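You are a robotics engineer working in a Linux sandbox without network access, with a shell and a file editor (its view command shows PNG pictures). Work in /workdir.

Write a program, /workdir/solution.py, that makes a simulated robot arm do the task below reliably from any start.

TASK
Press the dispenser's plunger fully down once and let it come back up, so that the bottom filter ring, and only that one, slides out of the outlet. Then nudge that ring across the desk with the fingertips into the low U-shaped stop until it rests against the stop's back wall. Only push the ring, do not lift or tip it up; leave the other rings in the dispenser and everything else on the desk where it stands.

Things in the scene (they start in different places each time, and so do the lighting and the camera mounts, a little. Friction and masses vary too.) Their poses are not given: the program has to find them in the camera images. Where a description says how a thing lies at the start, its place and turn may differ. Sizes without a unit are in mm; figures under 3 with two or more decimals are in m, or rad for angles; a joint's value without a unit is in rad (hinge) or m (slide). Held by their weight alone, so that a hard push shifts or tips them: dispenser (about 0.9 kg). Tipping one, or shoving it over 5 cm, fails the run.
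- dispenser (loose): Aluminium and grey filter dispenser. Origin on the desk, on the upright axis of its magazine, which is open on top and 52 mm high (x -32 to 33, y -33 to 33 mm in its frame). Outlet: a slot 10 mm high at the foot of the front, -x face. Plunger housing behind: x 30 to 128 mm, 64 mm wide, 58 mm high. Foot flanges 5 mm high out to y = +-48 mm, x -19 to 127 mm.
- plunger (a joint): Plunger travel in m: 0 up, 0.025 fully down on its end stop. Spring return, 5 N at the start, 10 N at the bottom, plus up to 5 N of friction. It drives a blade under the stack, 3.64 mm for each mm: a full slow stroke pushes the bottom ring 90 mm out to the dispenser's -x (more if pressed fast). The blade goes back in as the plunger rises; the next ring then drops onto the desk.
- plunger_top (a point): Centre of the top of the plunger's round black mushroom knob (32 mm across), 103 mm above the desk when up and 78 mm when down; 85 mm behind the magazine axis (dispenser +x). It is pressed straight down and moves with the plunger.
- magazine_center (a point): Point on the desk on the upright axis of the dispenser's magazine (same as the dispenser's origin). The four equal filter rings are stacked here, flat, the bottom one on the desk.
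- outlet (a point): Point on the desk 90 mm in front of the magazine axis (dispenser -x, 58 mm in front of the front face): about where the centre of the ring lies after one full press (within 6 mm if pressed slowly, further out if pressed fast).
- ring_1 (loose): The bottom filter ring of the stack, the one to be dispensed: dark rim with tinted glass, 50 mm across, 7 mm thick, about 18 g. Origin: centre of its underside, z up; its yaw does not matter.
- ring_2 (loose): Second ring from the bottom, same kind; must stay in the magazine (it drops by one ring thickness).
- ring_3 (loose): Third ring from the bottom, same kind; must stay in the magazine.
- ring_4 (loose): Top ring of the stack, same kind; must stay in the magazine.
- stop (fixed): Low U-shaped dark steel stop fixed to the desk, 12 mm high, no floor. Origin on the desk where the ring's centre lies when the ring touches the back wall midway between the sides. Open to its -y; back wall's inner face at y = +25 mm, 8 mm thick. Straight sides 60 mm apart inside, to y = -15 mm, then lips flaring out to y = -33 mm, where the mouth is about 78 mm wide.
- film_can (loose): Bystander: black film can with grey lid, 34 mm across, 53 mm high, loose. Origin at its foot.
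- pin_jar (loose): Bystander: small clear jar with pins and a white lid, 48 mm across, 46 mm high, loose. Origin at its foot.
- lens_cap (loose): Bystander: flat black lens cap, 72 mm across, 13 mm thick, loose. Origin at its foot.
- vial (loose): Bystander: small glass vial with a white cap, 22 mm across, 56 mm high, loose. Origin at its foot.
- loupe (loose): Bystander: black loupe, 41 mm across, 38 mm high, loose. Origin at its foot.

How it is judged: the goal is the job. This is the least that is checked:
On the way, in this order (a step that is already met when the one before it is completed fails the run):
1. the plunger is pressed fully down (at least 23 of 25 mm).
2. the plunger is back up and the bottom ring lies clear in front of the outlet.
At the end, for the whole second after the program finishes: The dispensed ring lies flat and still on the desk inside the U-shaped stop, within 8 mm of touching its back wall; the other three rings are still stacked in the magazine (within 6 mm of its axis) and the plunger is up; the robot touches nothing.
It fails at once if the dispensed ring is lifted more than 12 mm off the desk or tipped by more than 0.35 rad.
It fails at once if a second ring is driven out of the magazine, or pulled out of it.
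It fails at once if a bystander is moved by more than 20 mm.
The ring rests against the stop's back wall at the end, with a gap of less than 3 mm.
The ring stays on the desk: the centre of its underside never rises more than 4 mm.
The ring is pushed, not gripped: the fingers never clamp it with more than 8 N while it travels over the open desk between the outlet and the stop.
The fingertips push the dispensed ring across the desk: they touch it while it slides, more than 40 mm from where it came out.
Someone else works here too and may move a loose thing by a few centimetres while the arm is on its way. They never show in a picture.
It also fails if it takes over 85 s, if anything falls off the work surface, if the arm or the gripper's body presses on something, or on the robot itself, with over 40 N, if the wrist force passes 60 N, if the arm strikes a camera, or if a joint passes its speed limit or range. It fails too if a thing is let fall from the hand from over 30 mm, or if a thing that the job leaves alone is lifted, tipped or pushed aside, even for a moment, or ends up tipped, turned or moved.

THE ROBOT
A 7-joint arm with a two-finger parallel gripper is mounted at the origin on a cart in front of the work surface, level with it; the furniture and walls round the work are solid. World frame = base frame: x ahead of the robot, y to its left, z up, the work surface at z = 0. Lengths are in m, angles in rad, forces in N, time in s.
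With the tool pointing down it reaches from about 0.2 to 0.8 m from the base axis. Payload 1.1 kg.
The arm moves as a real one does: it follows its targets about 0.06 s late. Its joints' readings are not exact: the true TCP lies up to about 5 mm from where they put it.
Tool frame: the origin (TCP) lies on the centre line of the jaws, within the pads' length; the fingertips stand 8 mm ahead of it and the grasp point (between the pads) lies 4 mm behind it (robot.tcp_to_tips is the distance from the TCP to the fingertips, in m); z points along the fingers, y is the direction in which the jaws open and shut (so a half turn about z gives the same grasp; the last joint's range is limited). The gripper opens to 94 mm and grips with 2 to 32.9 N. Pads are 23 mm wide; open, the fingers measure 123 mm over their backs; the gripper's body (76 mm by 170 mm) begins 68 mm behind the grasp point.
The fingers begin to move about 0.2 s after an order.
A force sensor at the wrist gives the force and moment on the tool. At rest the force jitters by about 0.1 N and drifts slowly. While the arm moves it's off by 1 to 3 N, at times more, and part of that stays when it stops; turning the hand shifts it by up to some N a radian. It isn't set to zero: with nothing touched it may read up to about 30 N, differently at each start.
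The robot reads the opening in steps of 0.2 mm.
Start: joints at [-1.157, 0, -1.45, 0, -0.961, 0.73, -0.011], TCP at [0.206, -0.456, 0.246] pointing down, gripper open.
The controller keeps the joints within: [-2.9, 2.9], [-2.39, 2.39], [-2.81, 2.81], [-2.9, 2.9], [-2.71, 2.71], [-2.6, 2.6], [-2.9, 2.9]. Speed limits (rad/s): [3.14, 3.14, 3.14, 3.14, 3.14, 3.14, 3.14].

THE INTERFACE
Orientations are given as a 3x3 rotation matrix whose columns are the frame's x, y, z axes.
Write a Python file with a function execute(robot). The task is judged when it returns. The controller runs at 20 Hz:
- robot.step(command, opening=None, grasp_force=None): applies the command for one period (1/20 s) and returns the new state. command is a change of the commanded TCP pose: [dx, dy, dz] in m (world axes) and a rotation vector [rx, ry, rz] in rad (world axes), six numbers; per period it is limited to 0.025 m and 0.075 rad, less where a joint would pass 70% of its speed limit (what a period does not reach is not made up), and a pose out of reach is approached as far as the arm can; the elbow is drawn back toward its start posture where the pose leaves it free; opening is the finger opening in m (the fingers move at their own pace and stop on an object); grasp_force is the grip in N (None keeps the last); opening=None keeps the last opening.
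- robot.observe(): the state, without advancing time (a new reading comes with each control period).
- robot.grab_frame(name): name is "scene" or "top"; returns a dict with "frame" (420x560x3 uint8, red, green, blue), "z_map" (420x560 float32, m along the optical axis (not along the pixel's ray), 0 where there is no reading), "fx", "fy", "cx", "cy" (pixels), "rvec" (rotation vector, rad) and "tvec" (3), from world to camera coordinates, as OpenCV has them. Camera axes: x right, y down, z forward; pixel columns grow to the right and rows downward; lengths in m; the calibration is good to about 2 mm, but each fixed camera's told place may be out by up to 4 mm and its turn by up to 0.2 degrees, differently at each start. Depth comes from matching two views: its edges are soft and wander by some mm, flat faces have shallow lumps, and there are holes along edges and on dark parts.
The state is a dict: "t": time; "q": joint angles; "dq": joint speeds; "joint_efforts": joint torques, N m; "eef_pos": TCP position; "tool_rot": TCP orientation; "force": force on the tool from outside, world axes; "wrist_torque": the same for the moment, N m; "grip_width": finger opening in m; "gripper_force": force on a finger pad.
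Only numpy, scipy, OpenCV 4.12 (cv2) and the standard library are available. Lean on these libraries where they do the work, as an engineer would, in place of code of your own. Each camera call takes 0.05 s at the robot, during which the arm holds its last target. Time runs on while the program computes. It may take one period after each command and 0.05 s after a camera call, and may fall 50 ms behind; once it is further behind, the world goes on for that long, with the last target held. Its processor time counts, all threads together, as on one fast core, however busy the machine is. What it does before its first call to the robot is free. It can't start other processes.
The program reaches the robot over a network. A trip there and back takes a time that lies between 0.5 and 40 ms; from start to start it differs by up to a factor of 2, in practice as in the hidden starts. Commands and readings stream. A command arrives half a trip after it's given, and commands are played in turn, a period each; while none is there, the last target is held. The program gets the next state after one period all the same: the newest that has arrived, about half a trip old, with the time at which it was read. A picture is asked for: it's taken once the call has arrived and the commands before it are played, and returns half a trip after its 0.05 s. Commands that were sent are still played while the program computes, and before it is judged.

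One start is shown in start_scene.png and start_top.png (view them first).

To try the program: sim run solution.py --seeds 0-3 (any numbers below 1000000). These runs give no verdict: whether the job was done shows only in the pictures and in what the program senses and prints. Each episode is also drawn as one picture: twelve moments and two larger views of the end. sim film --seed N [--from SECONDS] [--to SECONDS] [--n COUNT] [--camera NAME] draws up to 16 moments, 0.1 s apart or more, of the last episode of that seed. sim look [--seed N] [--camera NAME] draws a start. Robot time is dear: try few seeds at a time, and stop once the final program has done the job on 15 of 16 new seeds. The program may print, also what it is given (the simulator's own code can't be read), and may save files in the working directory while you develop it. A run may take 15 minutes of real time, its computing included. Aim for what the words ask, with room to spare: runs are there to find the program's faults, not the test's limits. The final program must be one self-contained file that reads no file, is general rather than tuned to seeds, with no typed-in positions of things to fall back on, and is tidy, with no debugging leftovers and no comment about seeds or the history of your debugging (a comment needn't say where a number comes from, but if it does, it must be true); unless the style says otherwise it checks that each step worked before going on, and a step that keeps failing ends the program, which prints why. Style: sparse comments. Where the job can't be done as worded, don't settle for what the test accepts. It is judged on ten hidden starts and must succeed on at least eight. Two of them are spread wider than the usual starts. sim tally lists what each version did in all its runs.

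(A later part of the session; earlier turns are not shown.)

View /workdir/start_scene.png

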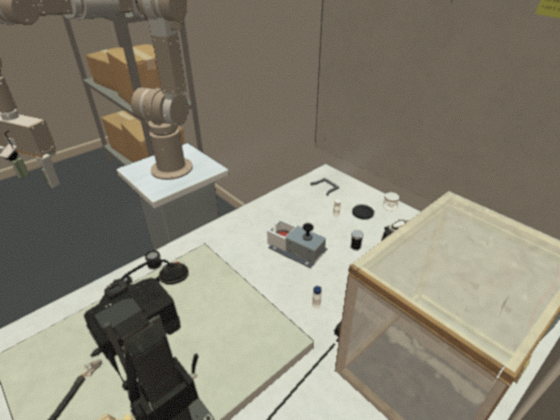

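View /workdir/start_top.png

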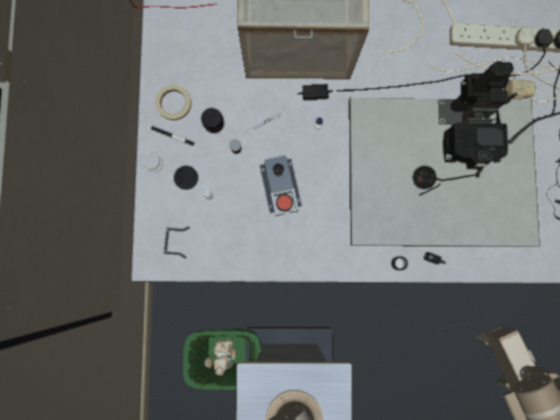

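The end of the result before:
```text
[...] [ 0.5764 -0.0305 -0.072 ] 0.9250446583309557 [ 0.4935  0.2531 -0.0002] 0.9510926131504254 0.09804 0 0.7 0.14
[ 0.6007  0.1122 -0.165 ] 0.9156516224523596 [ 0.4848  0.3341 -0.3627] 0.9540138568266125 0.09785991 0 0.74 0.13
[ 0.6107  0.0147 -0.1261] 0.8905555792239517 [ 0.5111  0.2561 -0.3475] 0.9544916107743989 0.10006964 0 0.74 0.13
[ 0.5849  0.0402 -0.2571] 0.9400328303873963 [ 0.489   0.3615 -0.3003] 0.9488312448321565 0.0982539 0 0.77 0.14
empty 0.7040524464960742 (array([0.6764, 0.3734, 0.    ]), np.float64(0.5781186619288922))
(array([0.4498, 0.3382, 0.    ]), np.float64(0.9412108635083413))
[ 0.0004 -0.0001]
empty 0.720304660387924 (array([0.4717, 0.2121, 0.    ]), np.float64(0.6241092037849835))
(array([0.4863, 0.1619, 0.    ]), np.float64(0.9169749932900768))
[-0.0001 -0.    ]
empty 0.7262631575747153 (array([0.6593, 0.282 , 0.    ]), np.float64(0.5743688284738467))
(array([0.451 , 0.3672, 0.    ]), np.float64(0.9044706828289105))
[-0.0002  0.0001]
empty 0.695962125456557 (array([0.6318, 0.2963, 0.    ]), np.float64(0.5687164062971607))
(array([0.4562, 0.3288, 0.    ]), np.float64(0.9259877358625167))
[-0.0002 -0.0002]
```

```bash
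cd /workdir; cat > inj.txt <<'E'
_n={'d':0,'r':0,'c':0}
_fd,_fr,_di=Desk.find_dispenser,Desk.find_ring,Desk.disturbed
def _a(s):
    _fd(s);_n['d']+=1
    if _n['d']==1:s.dispenser=s.dispenser+DE
def _b(s,e):
    _fr(s,e);_n['r']+=1
    if _n['r']==1:
        s.dark[within(s.ring,.035)]=False; s.ring=s.ring+RE
def _c2(s):
    _n['c']+=1
    return _di(s) or _n['c'] in FAKE
Desk.find_dispenser,Desk.find_ring,Desk.disturbed=_a,_b,_c2
E
(cat solution.py wrap.txt; echo "DE=[.025,.015,0];RE=[0,0.04];FAKE=(1,)"; cat inj.txt) > i1.py
(cat solution.py wrap.txt; echo "DE=[.010,0,0];RE=[-.024,0];FAKE=()"; cat inj.txt) > i2.py
(cat solution.py wrap.txt; echo "DE=[0,.011,0];RE=[0.009,-0.009];FAKE=(2,)"; cat inj.txt) > i3.py
sim run i1.py --seeds 12; sim run i2.py --seeds 13; sim run i3.py --seeds 14
```

```text
seed 12: ran (58.89 s, 0.54 s of it while the program computed)
  peaks (forces smoothed over 0.04 s; joint_speed as a share of its limit): {'wrist_N': 23.95, 'joint_speed': 0.28}
  printed:
      locate 8 [ 0.5609  0.1368 -0.2034] 0.94
      locate 5 [0.4964 0.4084 0.3107] 0.951
      corr 1.0
      locate 8 [ 0.5609  0.1368 -0.2034] 0.94
    no press: the knob is now 29 mm from where it was seen
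      corr 1.0
    plunger pressed 25.1 mm, 23 N on the end stop
      locate 8 [ 0.5607  0.1366 -0.1997] 0.944
      locate 2 [0.4754 0.1531 0.    ] 0.968
      corr 1.0
      corr 0.999
      locate 2 [0.4754 0.1531 0.    ] 0.968
    landing called off: ring at (-98.1, -236.6) mm in the stop's frame
      push (array([0.51907691, 0.34166334]), np.False_) offset [0. 0.] desk_z -0.0024093707665418986 t 38.7917
      locate 2 [0.5187 0.3471 0.    ] 0.963
    pushed: ring at (2.5, -65.2) mm in the stop's frame
      corr 1.0
      corr 1.0
      push (array([0.49654845, 0.40403522]), np.True_) offset [ 0.4 -5.4] desk_z -0.002928271077929371 t 54.3917
      locate 2 [0.4969 0.408  0.    ] 0.945
    pushed: ring at (0.4, -0.5) mm in the stop's frame
    done: the ring rests against the back wall
      log 2294
seed 12 drawn, picture: /workdir/pics/film_23_12.png
1 run
seed 13: ran (45.23 s, 0.43 s of it while the program computed)
  peaks (forces smoothed over 0.04 s; joint_speed as a share of its limit): {'wrist_N': 23.48, 'joint_speed': 0.2}
  printed:
      locate 8 [ 0.592   0.0187 -0.1397] 0.94
      locate 5 [0.4669 0.2902 0.0248] 0.938
      corr 1.0
    plunger pressed 25.4 mm, 23 N on the end stop
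      locate 8 [ 0.5919  0.0187 -0.1435] 0.949
      locate 2 [0.5061 0.0312 0.    ] 0.973
      corr 0.999
      corr 1.0
      push (array([0.4686382 , 0.21975451]), np.False_) offset [0. 0.] desk_z -0.00241140711076558 t 27.175
      locate 2 [0.4746 0.2236 0.    ] 0.973
    pushed: ring at (6.0, -66.8) mm in the stop's frame
      corr 1.0
      corr 0.999
      push (array([0.46067927, 0.28636291]), np.True_) offset [-5.9 -3.8] desk_z -0.0025027055651320393 t 41.3
      locate 2 [0.4669 0.2899 0.    ] 0.946
    pushed: ring at (0.0, -0.3) mm in the stop's frame
    done: the ring rests against the back wall
      log 4699
seed 13 drawn, picture: /workdir/pics/film_24_13.png
1 run
seed 14: ran (49.81 s, 0.47 s of it while the program computed)
  peaks (forces smoothed over 0.04 s; joint_speed as a share of its limit): {'wrist_N': 22.09, 'joint_speed': 0.26}
  printed:
      locate 8 [ 0.5667 -0.0069 -0.1303] 0.94
      locate 5 [0.528  0.2766 0.3135] 0.952
      corr 0.999
    plunger pressed 25.4 mm, 22 N on the end stop
      locate 8 [ 0.5664 -0.0069 -0.131 ] 0.949
      locate 2 [0.48   0.0042 0.    ] 0.973
      corr 0.999
      corr 0.999
      locate 2 [0.48   0.0042 0.    ] 0.973
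    landing called off: ring at (-129.6, -244.2) mm in the stop's frame
      push (array([0.54107489, 0.20743652]), np.False_) offset [0. 0.] desk_z -0.002381749078545827 t 30.7
      locate 2 [0.5382 0.2144 0.    ] 0.962
    pushed: ring at (-9.4, -62.3) mm in the stop's frame
      corr 0.999
      corr 0.999
      push (array([0.53057995, 0.27044997]), np.True_) offset [ 2.8 -7. ] desk_z -0.002774060478739449 t 45.525
      locate 2 [0.5285 0.2765 0.    ] 0.911
    pushed: ring at (0.4, -0.2) mm in the stop's frame
    done: the ring rests against the back wall
      log 2009
seed 14 drawn, picture: /workdir/pics/film_25_14.png
1 run
```

```bash
cd /workdir; sed -n 95,260p solution.py; sed -n '/^class Job/,$p' solution.py | head -80; awk 'length>120' solution.py
```

```bash
cd /workdir; sim run solution.py --seeds 100-107
```

```text
STOP = [(outline, 0, 0.012, 0.35) for outline in
        (box(-36, 36, 25, 33), box(-36, -30, -15, 25), box(30, 36, -15, 25), lip(1), lip(-1))]
RING = [(disc(0, 25), 0, 0.007, 0.3), (disc(0, 22), 0.007, 0.007, 0.72)]


def posed(model, pose):
    return [(to_world(pose, outline), *rest) for outline, *rest in model]


def paint(image, points, value):
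    cv2.fillConvexPoly(image, cv2.convexHull(np.round(points * 16).astype(np.int32)), value, shift=4)


def footprint(prisms):
    mask = np.zeros(GRID_XY.shape[:2], np.uint8)
    for outline, *_ in prisms:
        paint(mask, (outline - GRID_ORIGIN)[:, ::-1] / CELL, 1)
    return mask > 0


def grow(mask, cells):
    kernel = cv2.getStructuringElement(cv2.MORPH_ELLIPSE, (2 * cells + 1,) * 2)
    return cv2.dilate(mask.astype(np.uint8), kernel) > 0


def within(xy, radius):
    return np.linalg.norm(GRID_XY - xy, axis=-1) < radius


def crop(image, lo, hi):
    return image[lo[1]:hi[1], lo[0]:hi[0]]


class View:
    """The mean of a few frames from one camera."""

    def __init__(self, robot, camera, count=1):
        frames = [robot.grab_frame(camera) for _ in range(count)]
        f = frames[0]
        self.K = np.array([[f["fx"], 0, f["cx"]], [0, f["fy"], f["cy"]], [0, 0, 1]])
        self.R = cv2.Rodrigues(np.asarray(f["rvec"], float))[0]
        self.t = np.ravel(f["tvec"])
        self.grey = sum(cv2.cvtColor(g["frame"], cv2.COLOR_RGB2GRAY).astype(np.float32) for g in frames) / count
        z = np.array([g["z_map"] for g in frames])
        depth = z.sum(axis=0) / np.maximum((z > 0).sum(axis=0), 1)
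        rows, cols = np.indices(depth.shape)
        up = self.R[:, 2] @ np.linalg.inv(self.K)
        height = (up[0] * cols + up[1] * rows + up[2]) * depth - self.R[:, 2] @ self.t
        self.valid = (depth > 0).astype(np.float32)
        self.height = height.astype(np.float32) * self.valid
        self.off_desk = grow(binary_opening(self.height < -0.03), 5)

    def project(self, xy, z):
        p = (xy @ self.R[:, :2].T + z * self.R[:, 2] + self.t) @ self.K.T
        return p[..., :2] / p[..., 2:]

    def plan(self, image, z):
        """Resample an image onto the desk grid, as it lies in the plane at height z."""
        return cv2.remap(image, self.project(GRID_XY, z).astype(np.float32), None, cv2.INTER_LINEAR,
                         borderMode=cv2.BORDER_REPLICATE)

    def heights(self, z):
        """Smoothed height above the desk on the grid; NaN inside large holes."""
        total, weight = (self.plan(cv2.blur(a, (3, 3)), z) for a in (self.height, self.valid))
        height = total / np.where(weight > 0.1, weight, np.nan)
        return height - np.median(height[np.abs(height) < 0.015])

    def window(self, prisms, margin=6):
        uv = np.vstack([self.project(outline, z) for outline, z0, z1, _ in prisms for z in (z0, z1)])
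        size = np.array(self.grey.shape[::-1])
        lo = np.clip(uv.min(axis=0) - margin, 0, size - margin).astype(int)
        hi = np.clip(uv.max(axis=0) + margin + 1, margin, size).astype(int)
        return lo, hi

    def render(self, prisms, lo, hi, fine=4):
        image = np.ones((hi - lo)[::-1] * fine, np.float32)
        for outline, z0, z1, shade in prisms:
            uv = np.vstack([self.project(outline, z0), self.project(outline, z1)])
            paint(image, (uv - lo + 0.5) * fine - 0.5, shade)
        image = cv2.resize(image, None, fx=1 / fine, fy=1 / fine, interpolation=cv2.INTER_AREA)
        return cv2.GaussianBlur(image, (0, 0), 0.8)

    def refine(self, model, pose, backdrop=()):
        """Return the nearby pose whose rendering correlates best with the picture, and its score."""
        lo, hi = self.window(posed(model, pose))
        near = grow(self.render(posed(model, pose), lo, hi) < 0.97, 2) & ~crop(self.off_desk, lo, hi)
        if near.sum() < 100:
            return pose, 0.0
        seen = crop(self.grey, lo, hi)[near]
        scale = np.diag([0.003, 0.003, 0.05])[:2 if model is RING else 3]
        n = len(scale)

        def cost(step):
            drawn = self.render([*posed(model, pose + step @ scale), *backdrop], lo, hi)
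            return -np.corrcoef(drawn[near], seen)[0, 1]

        best = minimize(cost, np.zeros(n), method="Nelder-Mead", bounds=[(-3, 3)] * n, options=dict(
            initial_simplex=np.vstack([np.zeros(n), np.eye(n)]), xatol=0.04, fatol=1e-3, maxfev=120))
        return pose + best.x @ scale, -best.fun

    def locate(self, model, z, allowed, backdrop=()):
        """Return the best pose with its origin on an allowed grid cell, and its score.

        The backdrop holds known prisms that may adjoin the model.
        """
        grey = np.where(self.off_desk, np.median(self.grey[np.abs(self.height) < 0.008]), self.grey)
        if backdrop:
            lo, hi = self.window(backdrop)
            patch = crop(grey, lo, hi)
            patch[:] = np.minimum(patch / self.render(backdrop, lo, hi), np.percentile(patch, 85))
        plan = self.plan(grey, z)
        found = []
        for yaw in [0] if model is RING else np.radians(np.arange(-180, 180, 10)):
            shapes = [(p[:, ::-1] / CELL, shade) for p, _, _, shade in posed(model, np.array([0, 0, yaw]))]
            corners = np.vstack([p for p, _ in shapes])
            lo = np.floor(corners.min(axis=0)).astype(int) - 3
            template = np.ones((np.ceil(corners.max(axis=0)).astype(int) + 4 - lo)[::-1], np.float32)
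            for p, shade in shapes:
                paint(template, p - lo, shade)
            score = cv2.matchTemplate(plan, cv2.GaussianBlur(template, (0, 0), 1), cv2.TM_CCOEFF_NORMED)
            score *= allowed[-lo[1]:, -lo[0]:][:score.shape[0], :score.shape[1]]
            for _ in range(3):
                _, peak, _, at = cv2.minMaxLoc(score)
                found.append((peak, np.r_[(at - lo)[::-1] * CELL + GRID_ORIGIN, yaw]))
                cv2.circle(score, at, 8, 0, -1)
        found.sort(key=lambda c: -c[0])
        return max((self.refine(model, pose, backdrop) for _, pose in found[:3]), key=lambda c: c[1])


class Desk:
    """What the cameras last showed, in the top camera's coordinates."""

    def __init__(self, robot):
        self.robot = robot
        self.height = np.full(GRID_XY.shape[:2], 1.0)
        self.dark = np.zeros(GRID_XY.shape[:2], bool)
        self.dispenser = self.stop = self.ring = None

    def look(self):
        self.top = View(self.robot, "top", 3)
        self.side = View(self.robot, "scene")
        height = self.top.heights(0)
        grey = self.top.plan(self.top.grey, 0)
        dark = grey < 0.7 * np.median(grey[np.abs(height) < 0.008])
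        # Where the arm hides the desk, the previous look stands.
        visible = ~grow(height > 0.15, 8)
        self.height[visible] = height[visible]
        self.dark[visible] = dark[visible]

    def find(self, name, model, z, allowed, min_score, backdrop=()):
        for _ in range(3):
            pose, score = self.top.locate(model, z, allowed(), backdrop)
            if score > min_score:
                return pose
            self.look()
        raise Failure(f"cannot find the {name} (best match {score:.2f})")

    def find_dispenser(self):
        self.dispenser = self.find("dispenser", DISPENSER, 0.04,
                                   lambda: (self.height > 0.012) & (self.height < 0.06), 0.78)

    def find_stop(self):
        self.stop = self.find("stop", STOP, 0.006, lambda: np.abs(self.height) < 0.015, 0.8)

    def find_ring(self, expected):
        self.ring = self.find("dispensed ring", RING, 0.005,
class Job:
    def __init__(self, robot):
        self.desk = Desk(robot)
        self.arm = Arm(robot)
        self.offset = np.zeros(2)
        self.desk_z = 0.0

    def run(self):
        desk = self.desk
        desk.look()
        desk.find_dispenser()
        desk.find_stop()
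        self.dispense()
        self.deliver()

    def dispense(self):
        arm, desk = self.arm, self.desk
        arm.opening = 0.0
        wary = True
        for _ in range(3):
            knob = to_world(desk.dispenser, KNOB)
            arm.move(knob, TRAVEL_HEIGHT, REST_HEADING)
            arm.move_to_height(KNOB_TOP + 0.014, servo=True)
            bias = arm.hold(0.4, servo=True)
            pressed = not (wary and desk.disturbed()) and self.press(bias)
            arm.stand_aside(to_world(desk.dispenser, OUTLET))
            desk.look()
            desk.find_dispenser()
            if pressed:
                break
            shift = np.linalg.norm(to_world(desk.dispenser, KNOB) - knob)
            print(f"no press: the knob is now {shift * 1000:.0f} mm from where it was seen")
            wary = shift > 0.003
        else:
            raise Failure("could not get the fingertips onto the plunger")

        for _ in range(3):
            if desk.plunger_up():
                break
            arm.hold(0.5)
            desk.look()
        else:
            raise Failure("the plunger did not come back up")
        desk.find_ring(to_world(desk.dispenser, OUTLET))
        if np.linalg.norm(desk.ring - desk.dispenser[:2]) < 0.06:
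            raise Failure("the ring is not clear of the outlet")

    def press(self, bias):
        """Make one slow, full stroke. Return False if the knob was missed, so that a retry is safe."""
        arm = self.arm
        top = arm.feel_down(KNOB_TOP - 0.014, 0.014, bias)
        if top is None:
            return False
        centre = arm.target[:2]
        while True:
            force, travel = arm.force - bias, top - arm.tips[2]
            at_end_stop = force[2] > 20 and travel > STROKE - 0.0015
            if at_end_stop or force[2] > 32 or travel > STROKE + 0.008 or top - arm.target[2] > 2 * STROKE:
                break
            # Yield sideways so that the dispenser is not shoved.
            xy = np.clip(arm.target[:2] + 4e-5 * force[:2], centre - 0.003, centre + 0.003)
            arm.step(np.r_[xy, arm.target[2] - (0.012 if force[2] < 15 else 0.007) * PERIOD])
        force = arm.hold(0.3) - bias
        travel = top - arm.tips[2]
        arm.move(centre, top + 0.015, speed=0.03)
        if travel < 0.006:
            return False
        if force[2] < 15 or travel < STROKE - 0.002:
            raise Failure(f"the press ended after {travel * 1000:.1f} mm with {force[2]:.0f} N, not on the end stop")
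        self.desk_z = top - KNOB_TOP
        print(f"plunger pressed {travel * 1000:.1f} mm, {force[2]:.0f} N on the end stop")
        return True

    def deliver(self):
        arm, desk = self.arm, self.desk
        wary = True
        while arm.state["t"] < LAST_PUSH_START:
            x, y = to_local(desk.stop, desk.ring)
            homing = -0.09 < y < 0.01 and abs(x) < 0.009 + 0.5 * max(MOUTH[1] - y, 0)
            path, headings = plan_home(desk) if homing else plan_to_gate(desk)
```

```text
seed 100: ran (48.18 s, 0.33 s of it while the program computed)
  peaks (forces smoothed over 0.04 s; joint_speed as a share of its limit): {'wrist_N': 23.64, 'joint_speed': 0.32}
  printed:
    plunger pressed 25.1 mm, 23 N on the end stop
    pushed: ring at (0.2, -74.4) mm in the stop's frame
    pushed: ring at (-0.8, -0.2) mm in the stop's frame
    done: the ring rests against the back wall
seed 101: ran (45.64 s, 0.36 s of it while the program computed)
  peaks (forces smoothed over 0.04 s; joint_speed as a share of its limit): {'wrist_N': 23.08, 'joint_speed': 0.28}
  printed:
    plunger pressed 25.1 mm, 23 N on the end stop
    pushed: ring at (-1.3, -68.4) mm in the stop's frame
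    pushed: ring at (-0.7, -0.3) mm in the stop's frame
    done: the ring rests against the back wall
seed 102: ran (44.72 s, 0.59 s of it while the program computed)
  peaks (forces smoothed over 0.04 s; joint_speed as a share of its limit): {'wrist_N': 22.48, 'joint_speed': 0.3}
  printed:
    plunger pressed 25.1 mm, 22 N on the end stop
    pushed: ring at (1.3, -64.4) mm in the stop's frame
    pushed: ring at (-0.3, 0.2) mm in the stop's frame
    done: the ring rests against the back wall
seed 103: ran (45.88 s, 0.38 s of it while the program computed)
  peaks (forces smoothed over 0.04 s; joint_speed as a share of its limit): {'wrist_N': 24.26, 'joint_speed': 0.22}
  printed:
    plunger pressed 25.3 mm, 24 N on the end stop
    pushed: ring at (-1.2, -60.6) mm in the stop's frame
    pushed: ring at (-0.1, -0.7) mm in the stop's frame
    done: the ring rests against the back wall
seed 104: ran (45.27 s, 0.38 s of it while the program computed)
  peaks (forces smoothed over 0.04 s; joint_speed as a share of its limit): {'wrist_N': 22.43, 'joint_speed': 0.28}
  printed:
    plunger pressed 25.4 mm, 22 N on the end stop
    pushed: ring at (4.1, -69.4) mm in the stop's frame
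    pushed: ring at (-1.2, -0.3) mm in the stop's frame
    done: the ring rests against the back wall
seed 105: ran (44.17 s, 0.37 s of it while the program computed)
  peaks (forces smoothed over 0.04 s; joint_speed as a share of its limit): {'wrist_N': 24.28, 'joint_speed': 0.21}
  printed:
    plunger pressed 25.2 mm, 24 N on the end stop
    pushed: ring at (2.1, -62.8) mm in the stop's frame
    pushed: ring at (0.0, -0.3) mm in the stop's frame
    done: the ring rests against the back wall
seed 106: ran (46.33 s, 0.33 s of it while the program computed)
  peaks (forces smoothed over 0.04 s; joint_speed as a share of its limit): {'wrist_N': 22.53, 'joint_speed': 0.39}
  printed:
    plunger pressed 25.1 mm, 22 N on the end stop
    pushed: ring at (-1.1, -72.4) mm in the stop's frame
    pushed: ring at (-0.4, 0.1) mm in the stop's frame
    done: the ring rests against the back wall
seed 107: ran (48.53 s, 0.42 s of it while the program computed)
  peaks (forces smoothed over 0.04 s; joint_speed as a share of its limit): {'wrist_N': 22.24, 'joint_speed': 0.24}
  printed:
    plunger pressed 25.2 mm, 21 N on the end stop
    pushed: ring at (-4.0, -72.2) mm in the stop's frame
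    pushed: ring at (-1.1, -0.1) mm in the stop's frame
    done: the ring rests against the back wall
seed 100 drawn, picture: /workdir/pics/film_33_100.png
seed 101 drawn, picture: /workdir/pics/film_33_101.png
seed 102 drawn, picture: /workdir/pics/film_33_102.png
seed 103 drawn, picture: /workdir/pics/film_33_103.png
seed 104 drawn, picture: /workdir/pics/film_33_104.png
seed 105 drawn, picture: /workdir/pics/film_33_105.png
seed 106 drawn, picture: /workdir/pics/film_33_106.png
seed 107 drawn, picture: /workdir/pics/film_33_107.png
8 run
```

```bash
cd /workdir; sim run solution.py --seeds 108-115; sim tally; python3 - <<'E'
import cv2,glob,numpy as np
ims=[]
for s in range(100,116):
    im=cv2.imread(glob.glob(f'pics/film_*_{s}.png')[-1])[675:]
    ims.append(cv2.putText(cv2.resize(im[130:330,130:400],None,fx=1.8,fy=1.8,interpolation=cv2.INTER_CUBIC),str(s),(5,20),0,.7,(0,0,255),2))
cv2.imwrite('a.png',np.vstack([np.hstack(ims[i:i+4]) for i in range(0,16,4)]))
E
```

View /workdir/a.png

```text
seed 108: ran (46.25 s, 0.34 s of it while the program computed)
  peaks (forces smoothed over 0.04 s; joint_speed as a share of its limit): {'wrist_N': 24.07, 'joint_speed': 0.2}
  printed:
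    plunger pressed 25.1 mm, 24 N on the end stop
    pushed: ring at (-0.4, -71.7) mm in the stop's frame
    pushed: ring at (-0.2, -0.3) mm in the stop's frame
    done: the ring rests against the back wall
seed 109: ran (45.58 s, 0.36 s of it while the program computed)
  peaks (forces smoothed over 0.04 s; joint_speed as a share of its limit): {'wrist_N': 22.02, 'joint_speed': 0.2}
  printed:
    plunger pressed 25.1 mm, 22 N on the end stop
    pushed: ring at (0.3, -76.1) mm in the stop's frame
    pushed: ring at (-0.7, -0.3) mm in the stop's frame
    done: the ring rests against the back wall
seed 110: ran (47.59 s, 0.39 s of it while the program computed)
  peaks (forces smoothed over 0.04 s; joint_speed as a share of its limit): {'wrist_N': 22.08, 'joint_speed': 0.19}
  printed:
    plunger pressed 25.3 mm, 22 N on the end stop
    pushed: ring at (-6.2, -67.5) mm in the stop's frame
    pushed: ring at (-0.4, -0.1) mm in the stop's frame
    done: the ring rests against the back wall
seed 111: ran (46.43 s, 0.43 s of it while the program computed)
  peaks (forces smoothed over 0.04 s; joint_speed as a share of its limit): {'wrist_N': 22.05, 'joint_speed': 0.17}
  printed:
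    plunger pressed 25.2 mm, 22 N on the end stop
    pushed: ring at (-0.7, -73.1) mm in the stop's frame
    pushed: ring at (0.3, -0.4) mm in the stop's frame
    done: the ring rests against the back wall
seed 112: ran (45.72 s, 0.38 s of it while the program computed)
  peaks (forces smoothed over 0.04 s; joint_speed as a share of its limit): {'wrist_N': 23.59, 'joint_speed': 0.21}
  printed:
    plunger pressed 25.1 mm, 23 N on the end stop
    pushed: ring at (4.9, -64.1) mm in the stop's frame
    pushed: ring at (-0.2, -0.4) mm in the stop's frame
    done: the ring rests against the back wall
seed 113: ran (47.8 s, 0.42 s of it while the program computed)
  peaks (forces smoothed over 0.04 s; joint_speed as a share of its limit): {'wrist_N': 22.95, 'joint_speed': 0.21}
  printed:
    plunger pressed 25.1 mm, 22 N on the end stop
    pushed: ring at (4.6, -65.8) mm in the stop's frame
    pushed: ring at (0.3, -0.5) mm in the stop's frame
    done: the ring rests against the back wall
seed 114: ran (46.4 s, 0.37 s of it while the program computed)
  peaks (forces smoothed over 0.04 s; joint_speed as a share of its limit): {'wrist_N': 22.72, 'joint_speed': 0.22}
  printed:
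    plunger pressed 25.3 mm, 22 N on the end stop
    pushed: ring at (-5.1, -71.7) mm in the stop's frame
    pushed: ring at (-0.4, -0.3) mm in the stop's frame
    done: the ring rests against the back wall
seed 115: ran (45.62 s, 0.42 s of it while the program computed)
  peaks (forces smoothed over 0.04 s; joint_speed as a share of its limit): {'wrist_N': 22.61, 'joint_speed': 0.24}
  printed:
    plunger pressed 25.2 mm, 22 N on the end stop
    pushed: ring at (6.9, -68.7) mm in the stop's frame
    pushed: ring at (-0.1, -0.3) mm in the stop's frame
    done: the ring rests against the back wall
seed 108 drawn, picture: /workdir/pics/film_41_108.png
seed 109 drawn, picture: /workdir/pics/film_41_109.png
seed 110 drawn, picture: /workdir/pics/film_41_110.png
seed 111 drawn, picture: /workdir/pics/film_41_111.png
seed 112 drawn, picture: /workdir/pics/film_41_112.png
seed 113 drawn, picture: /workdir/pics/film_41_113.png
seed 114 drawn, picture: /workdir/pics/film_41_114.png
seed 115 drawn, picture: /workdir/pics/film_41_115.png
8 run
version 1, cap.py: 8 runs, on seeds 0-7; peak wrist force 0 N, highest fall 0 mm, largest shift of a thing to be left alone 0 mm
version 2, exp.py: 2 runs, on seeds 0-1; peak wrist force 30 N, highest fall 1 mm, largest shift of a thing to be left alone 0 mm
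version 3, dev.py: 4 runs, on seeds 0-3; peak wrist force 23 N, highest fall 1 mm, largest shift of a thing to be left alone 0 mm
version 4, dev.py: 8 runs, on seeds 4-11; peak wrist force 25 N, highest fall 1 mm, largest shift of a thing to be left alone 0 mm
version 5, i1.py: 1 runs, on seeds 12; peak wrist force 24 N, highest fall 0 mm, largest shift of a thing to be left alone 0 mm
version 6, i2.py: 1 runs, on seeds 13; peak wrist force 24 N, highest fall 1 mm, largest shift of a thing to be left alone 0 mm
version 7, i3.py: 1 runs, on seeds 14; peak wrist force 22 N, highest fall 0 mm, largest shift of a thing to be left alone 0 mm
version 8, solution.py as it stands: 16 runs, on seeds 100-115; peak wrist force 24 N, highest fall 1 mm, largest shift of a thing to be left alone 0 mm
```

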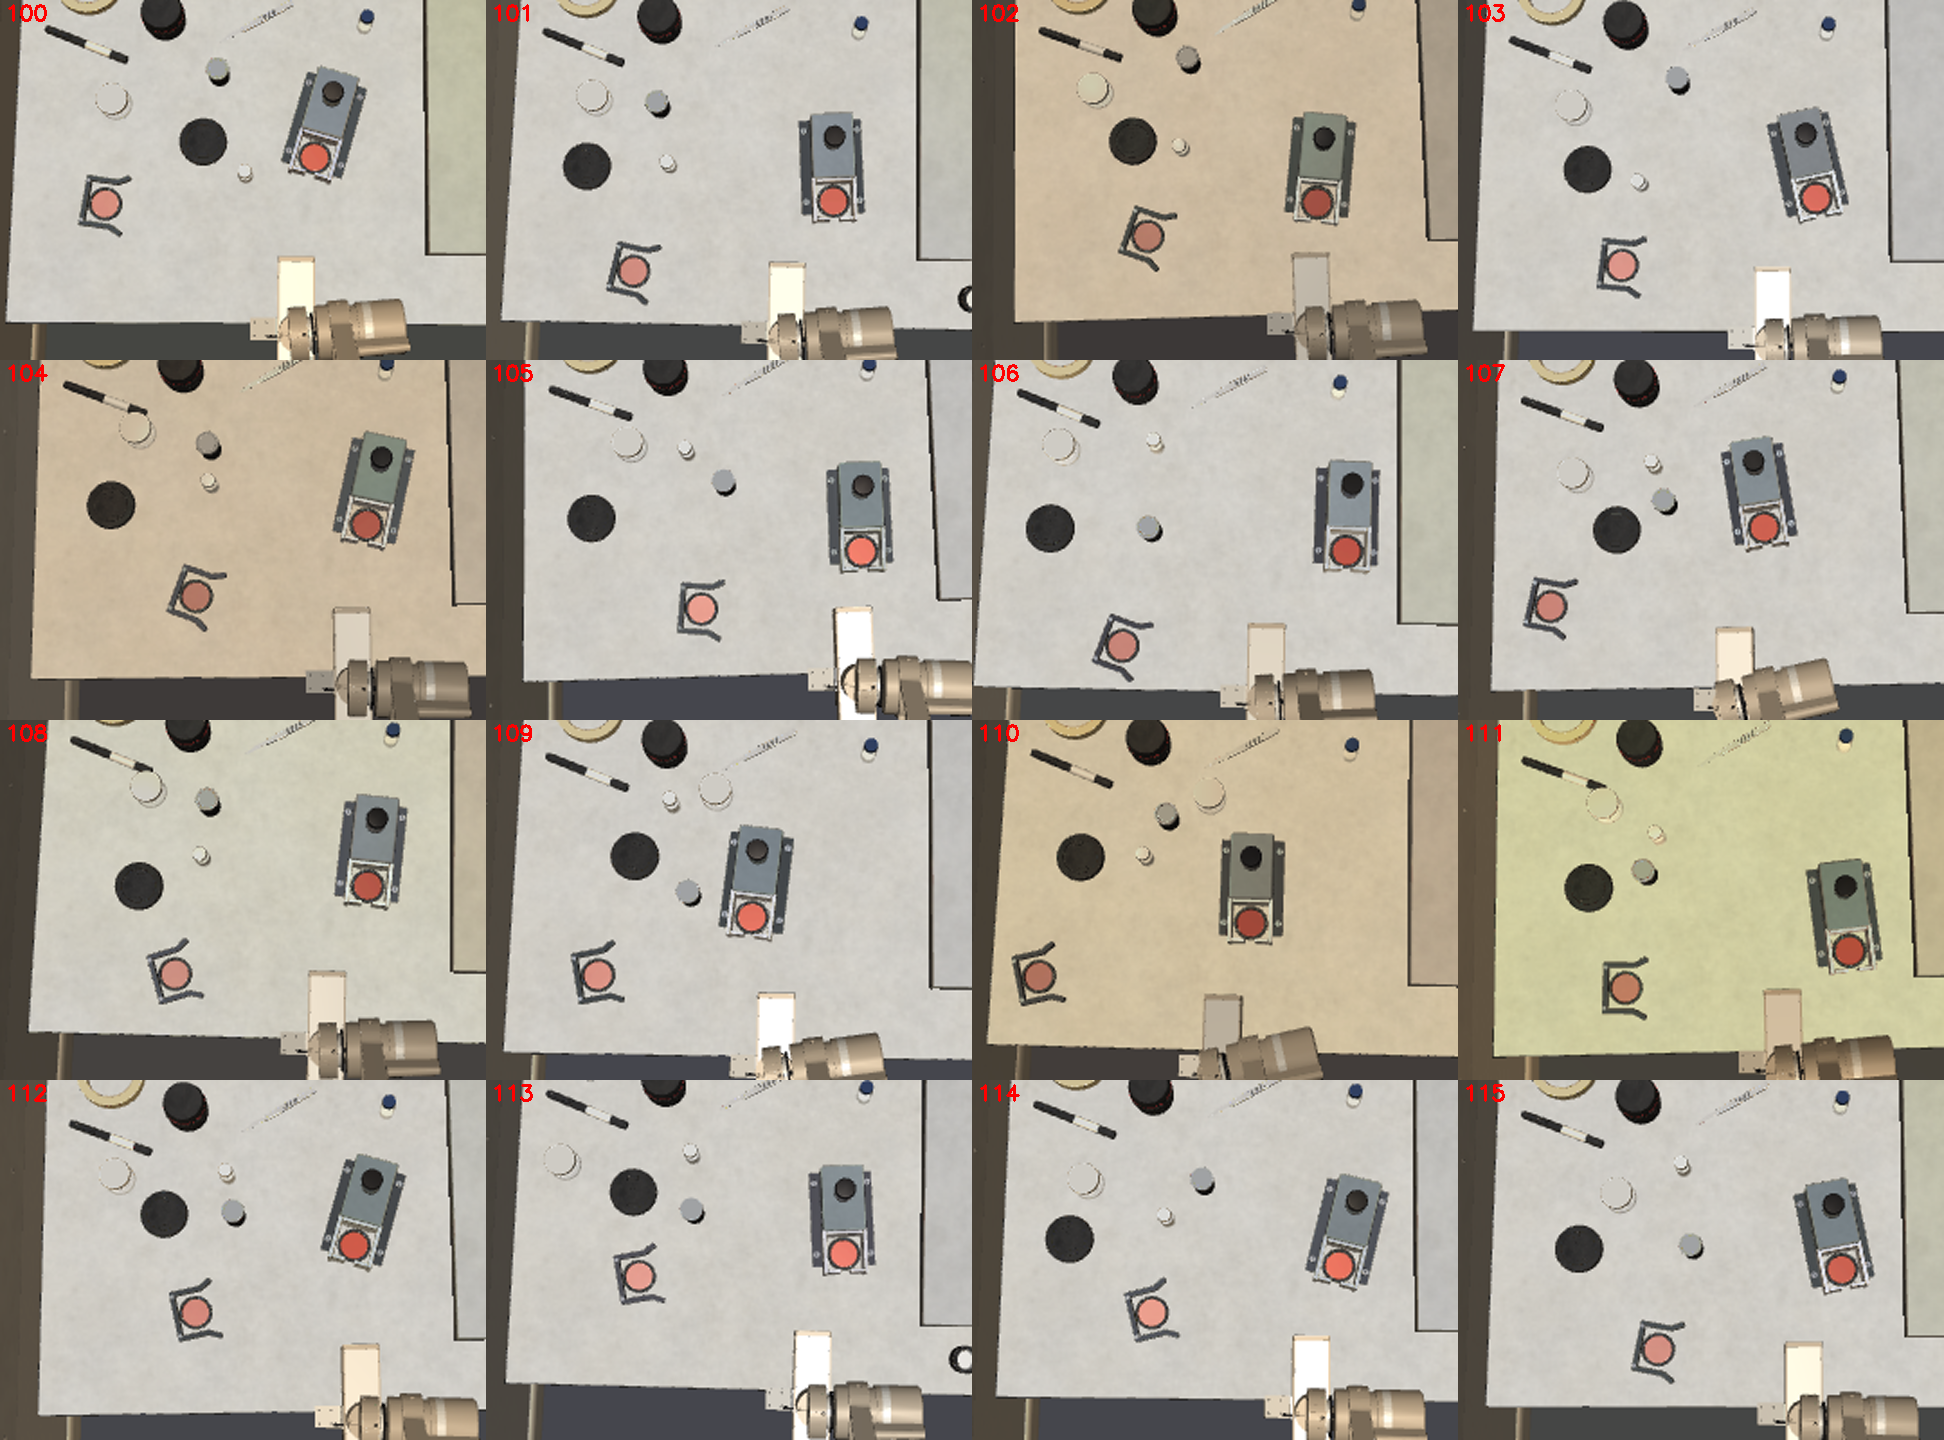

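```bash
cd /workdir; mkdir -p dev; mv cap.py viz.py v?.py t?.py i?.py per.py exp*.py old.py dev.py plot.py *.txt a.png b.png data dev/; rm -rf __pycache__; ls; sim tally | tail -1
```

```text
dev
pics
solution.py
start_scene.png
start_top.png
version 8, solution.py as it stands: 16 runs, on seeds 100-115; peak wrist force 24 N, highest fall 1 mm, largest shift of a thing to be left alone 0 mm
```

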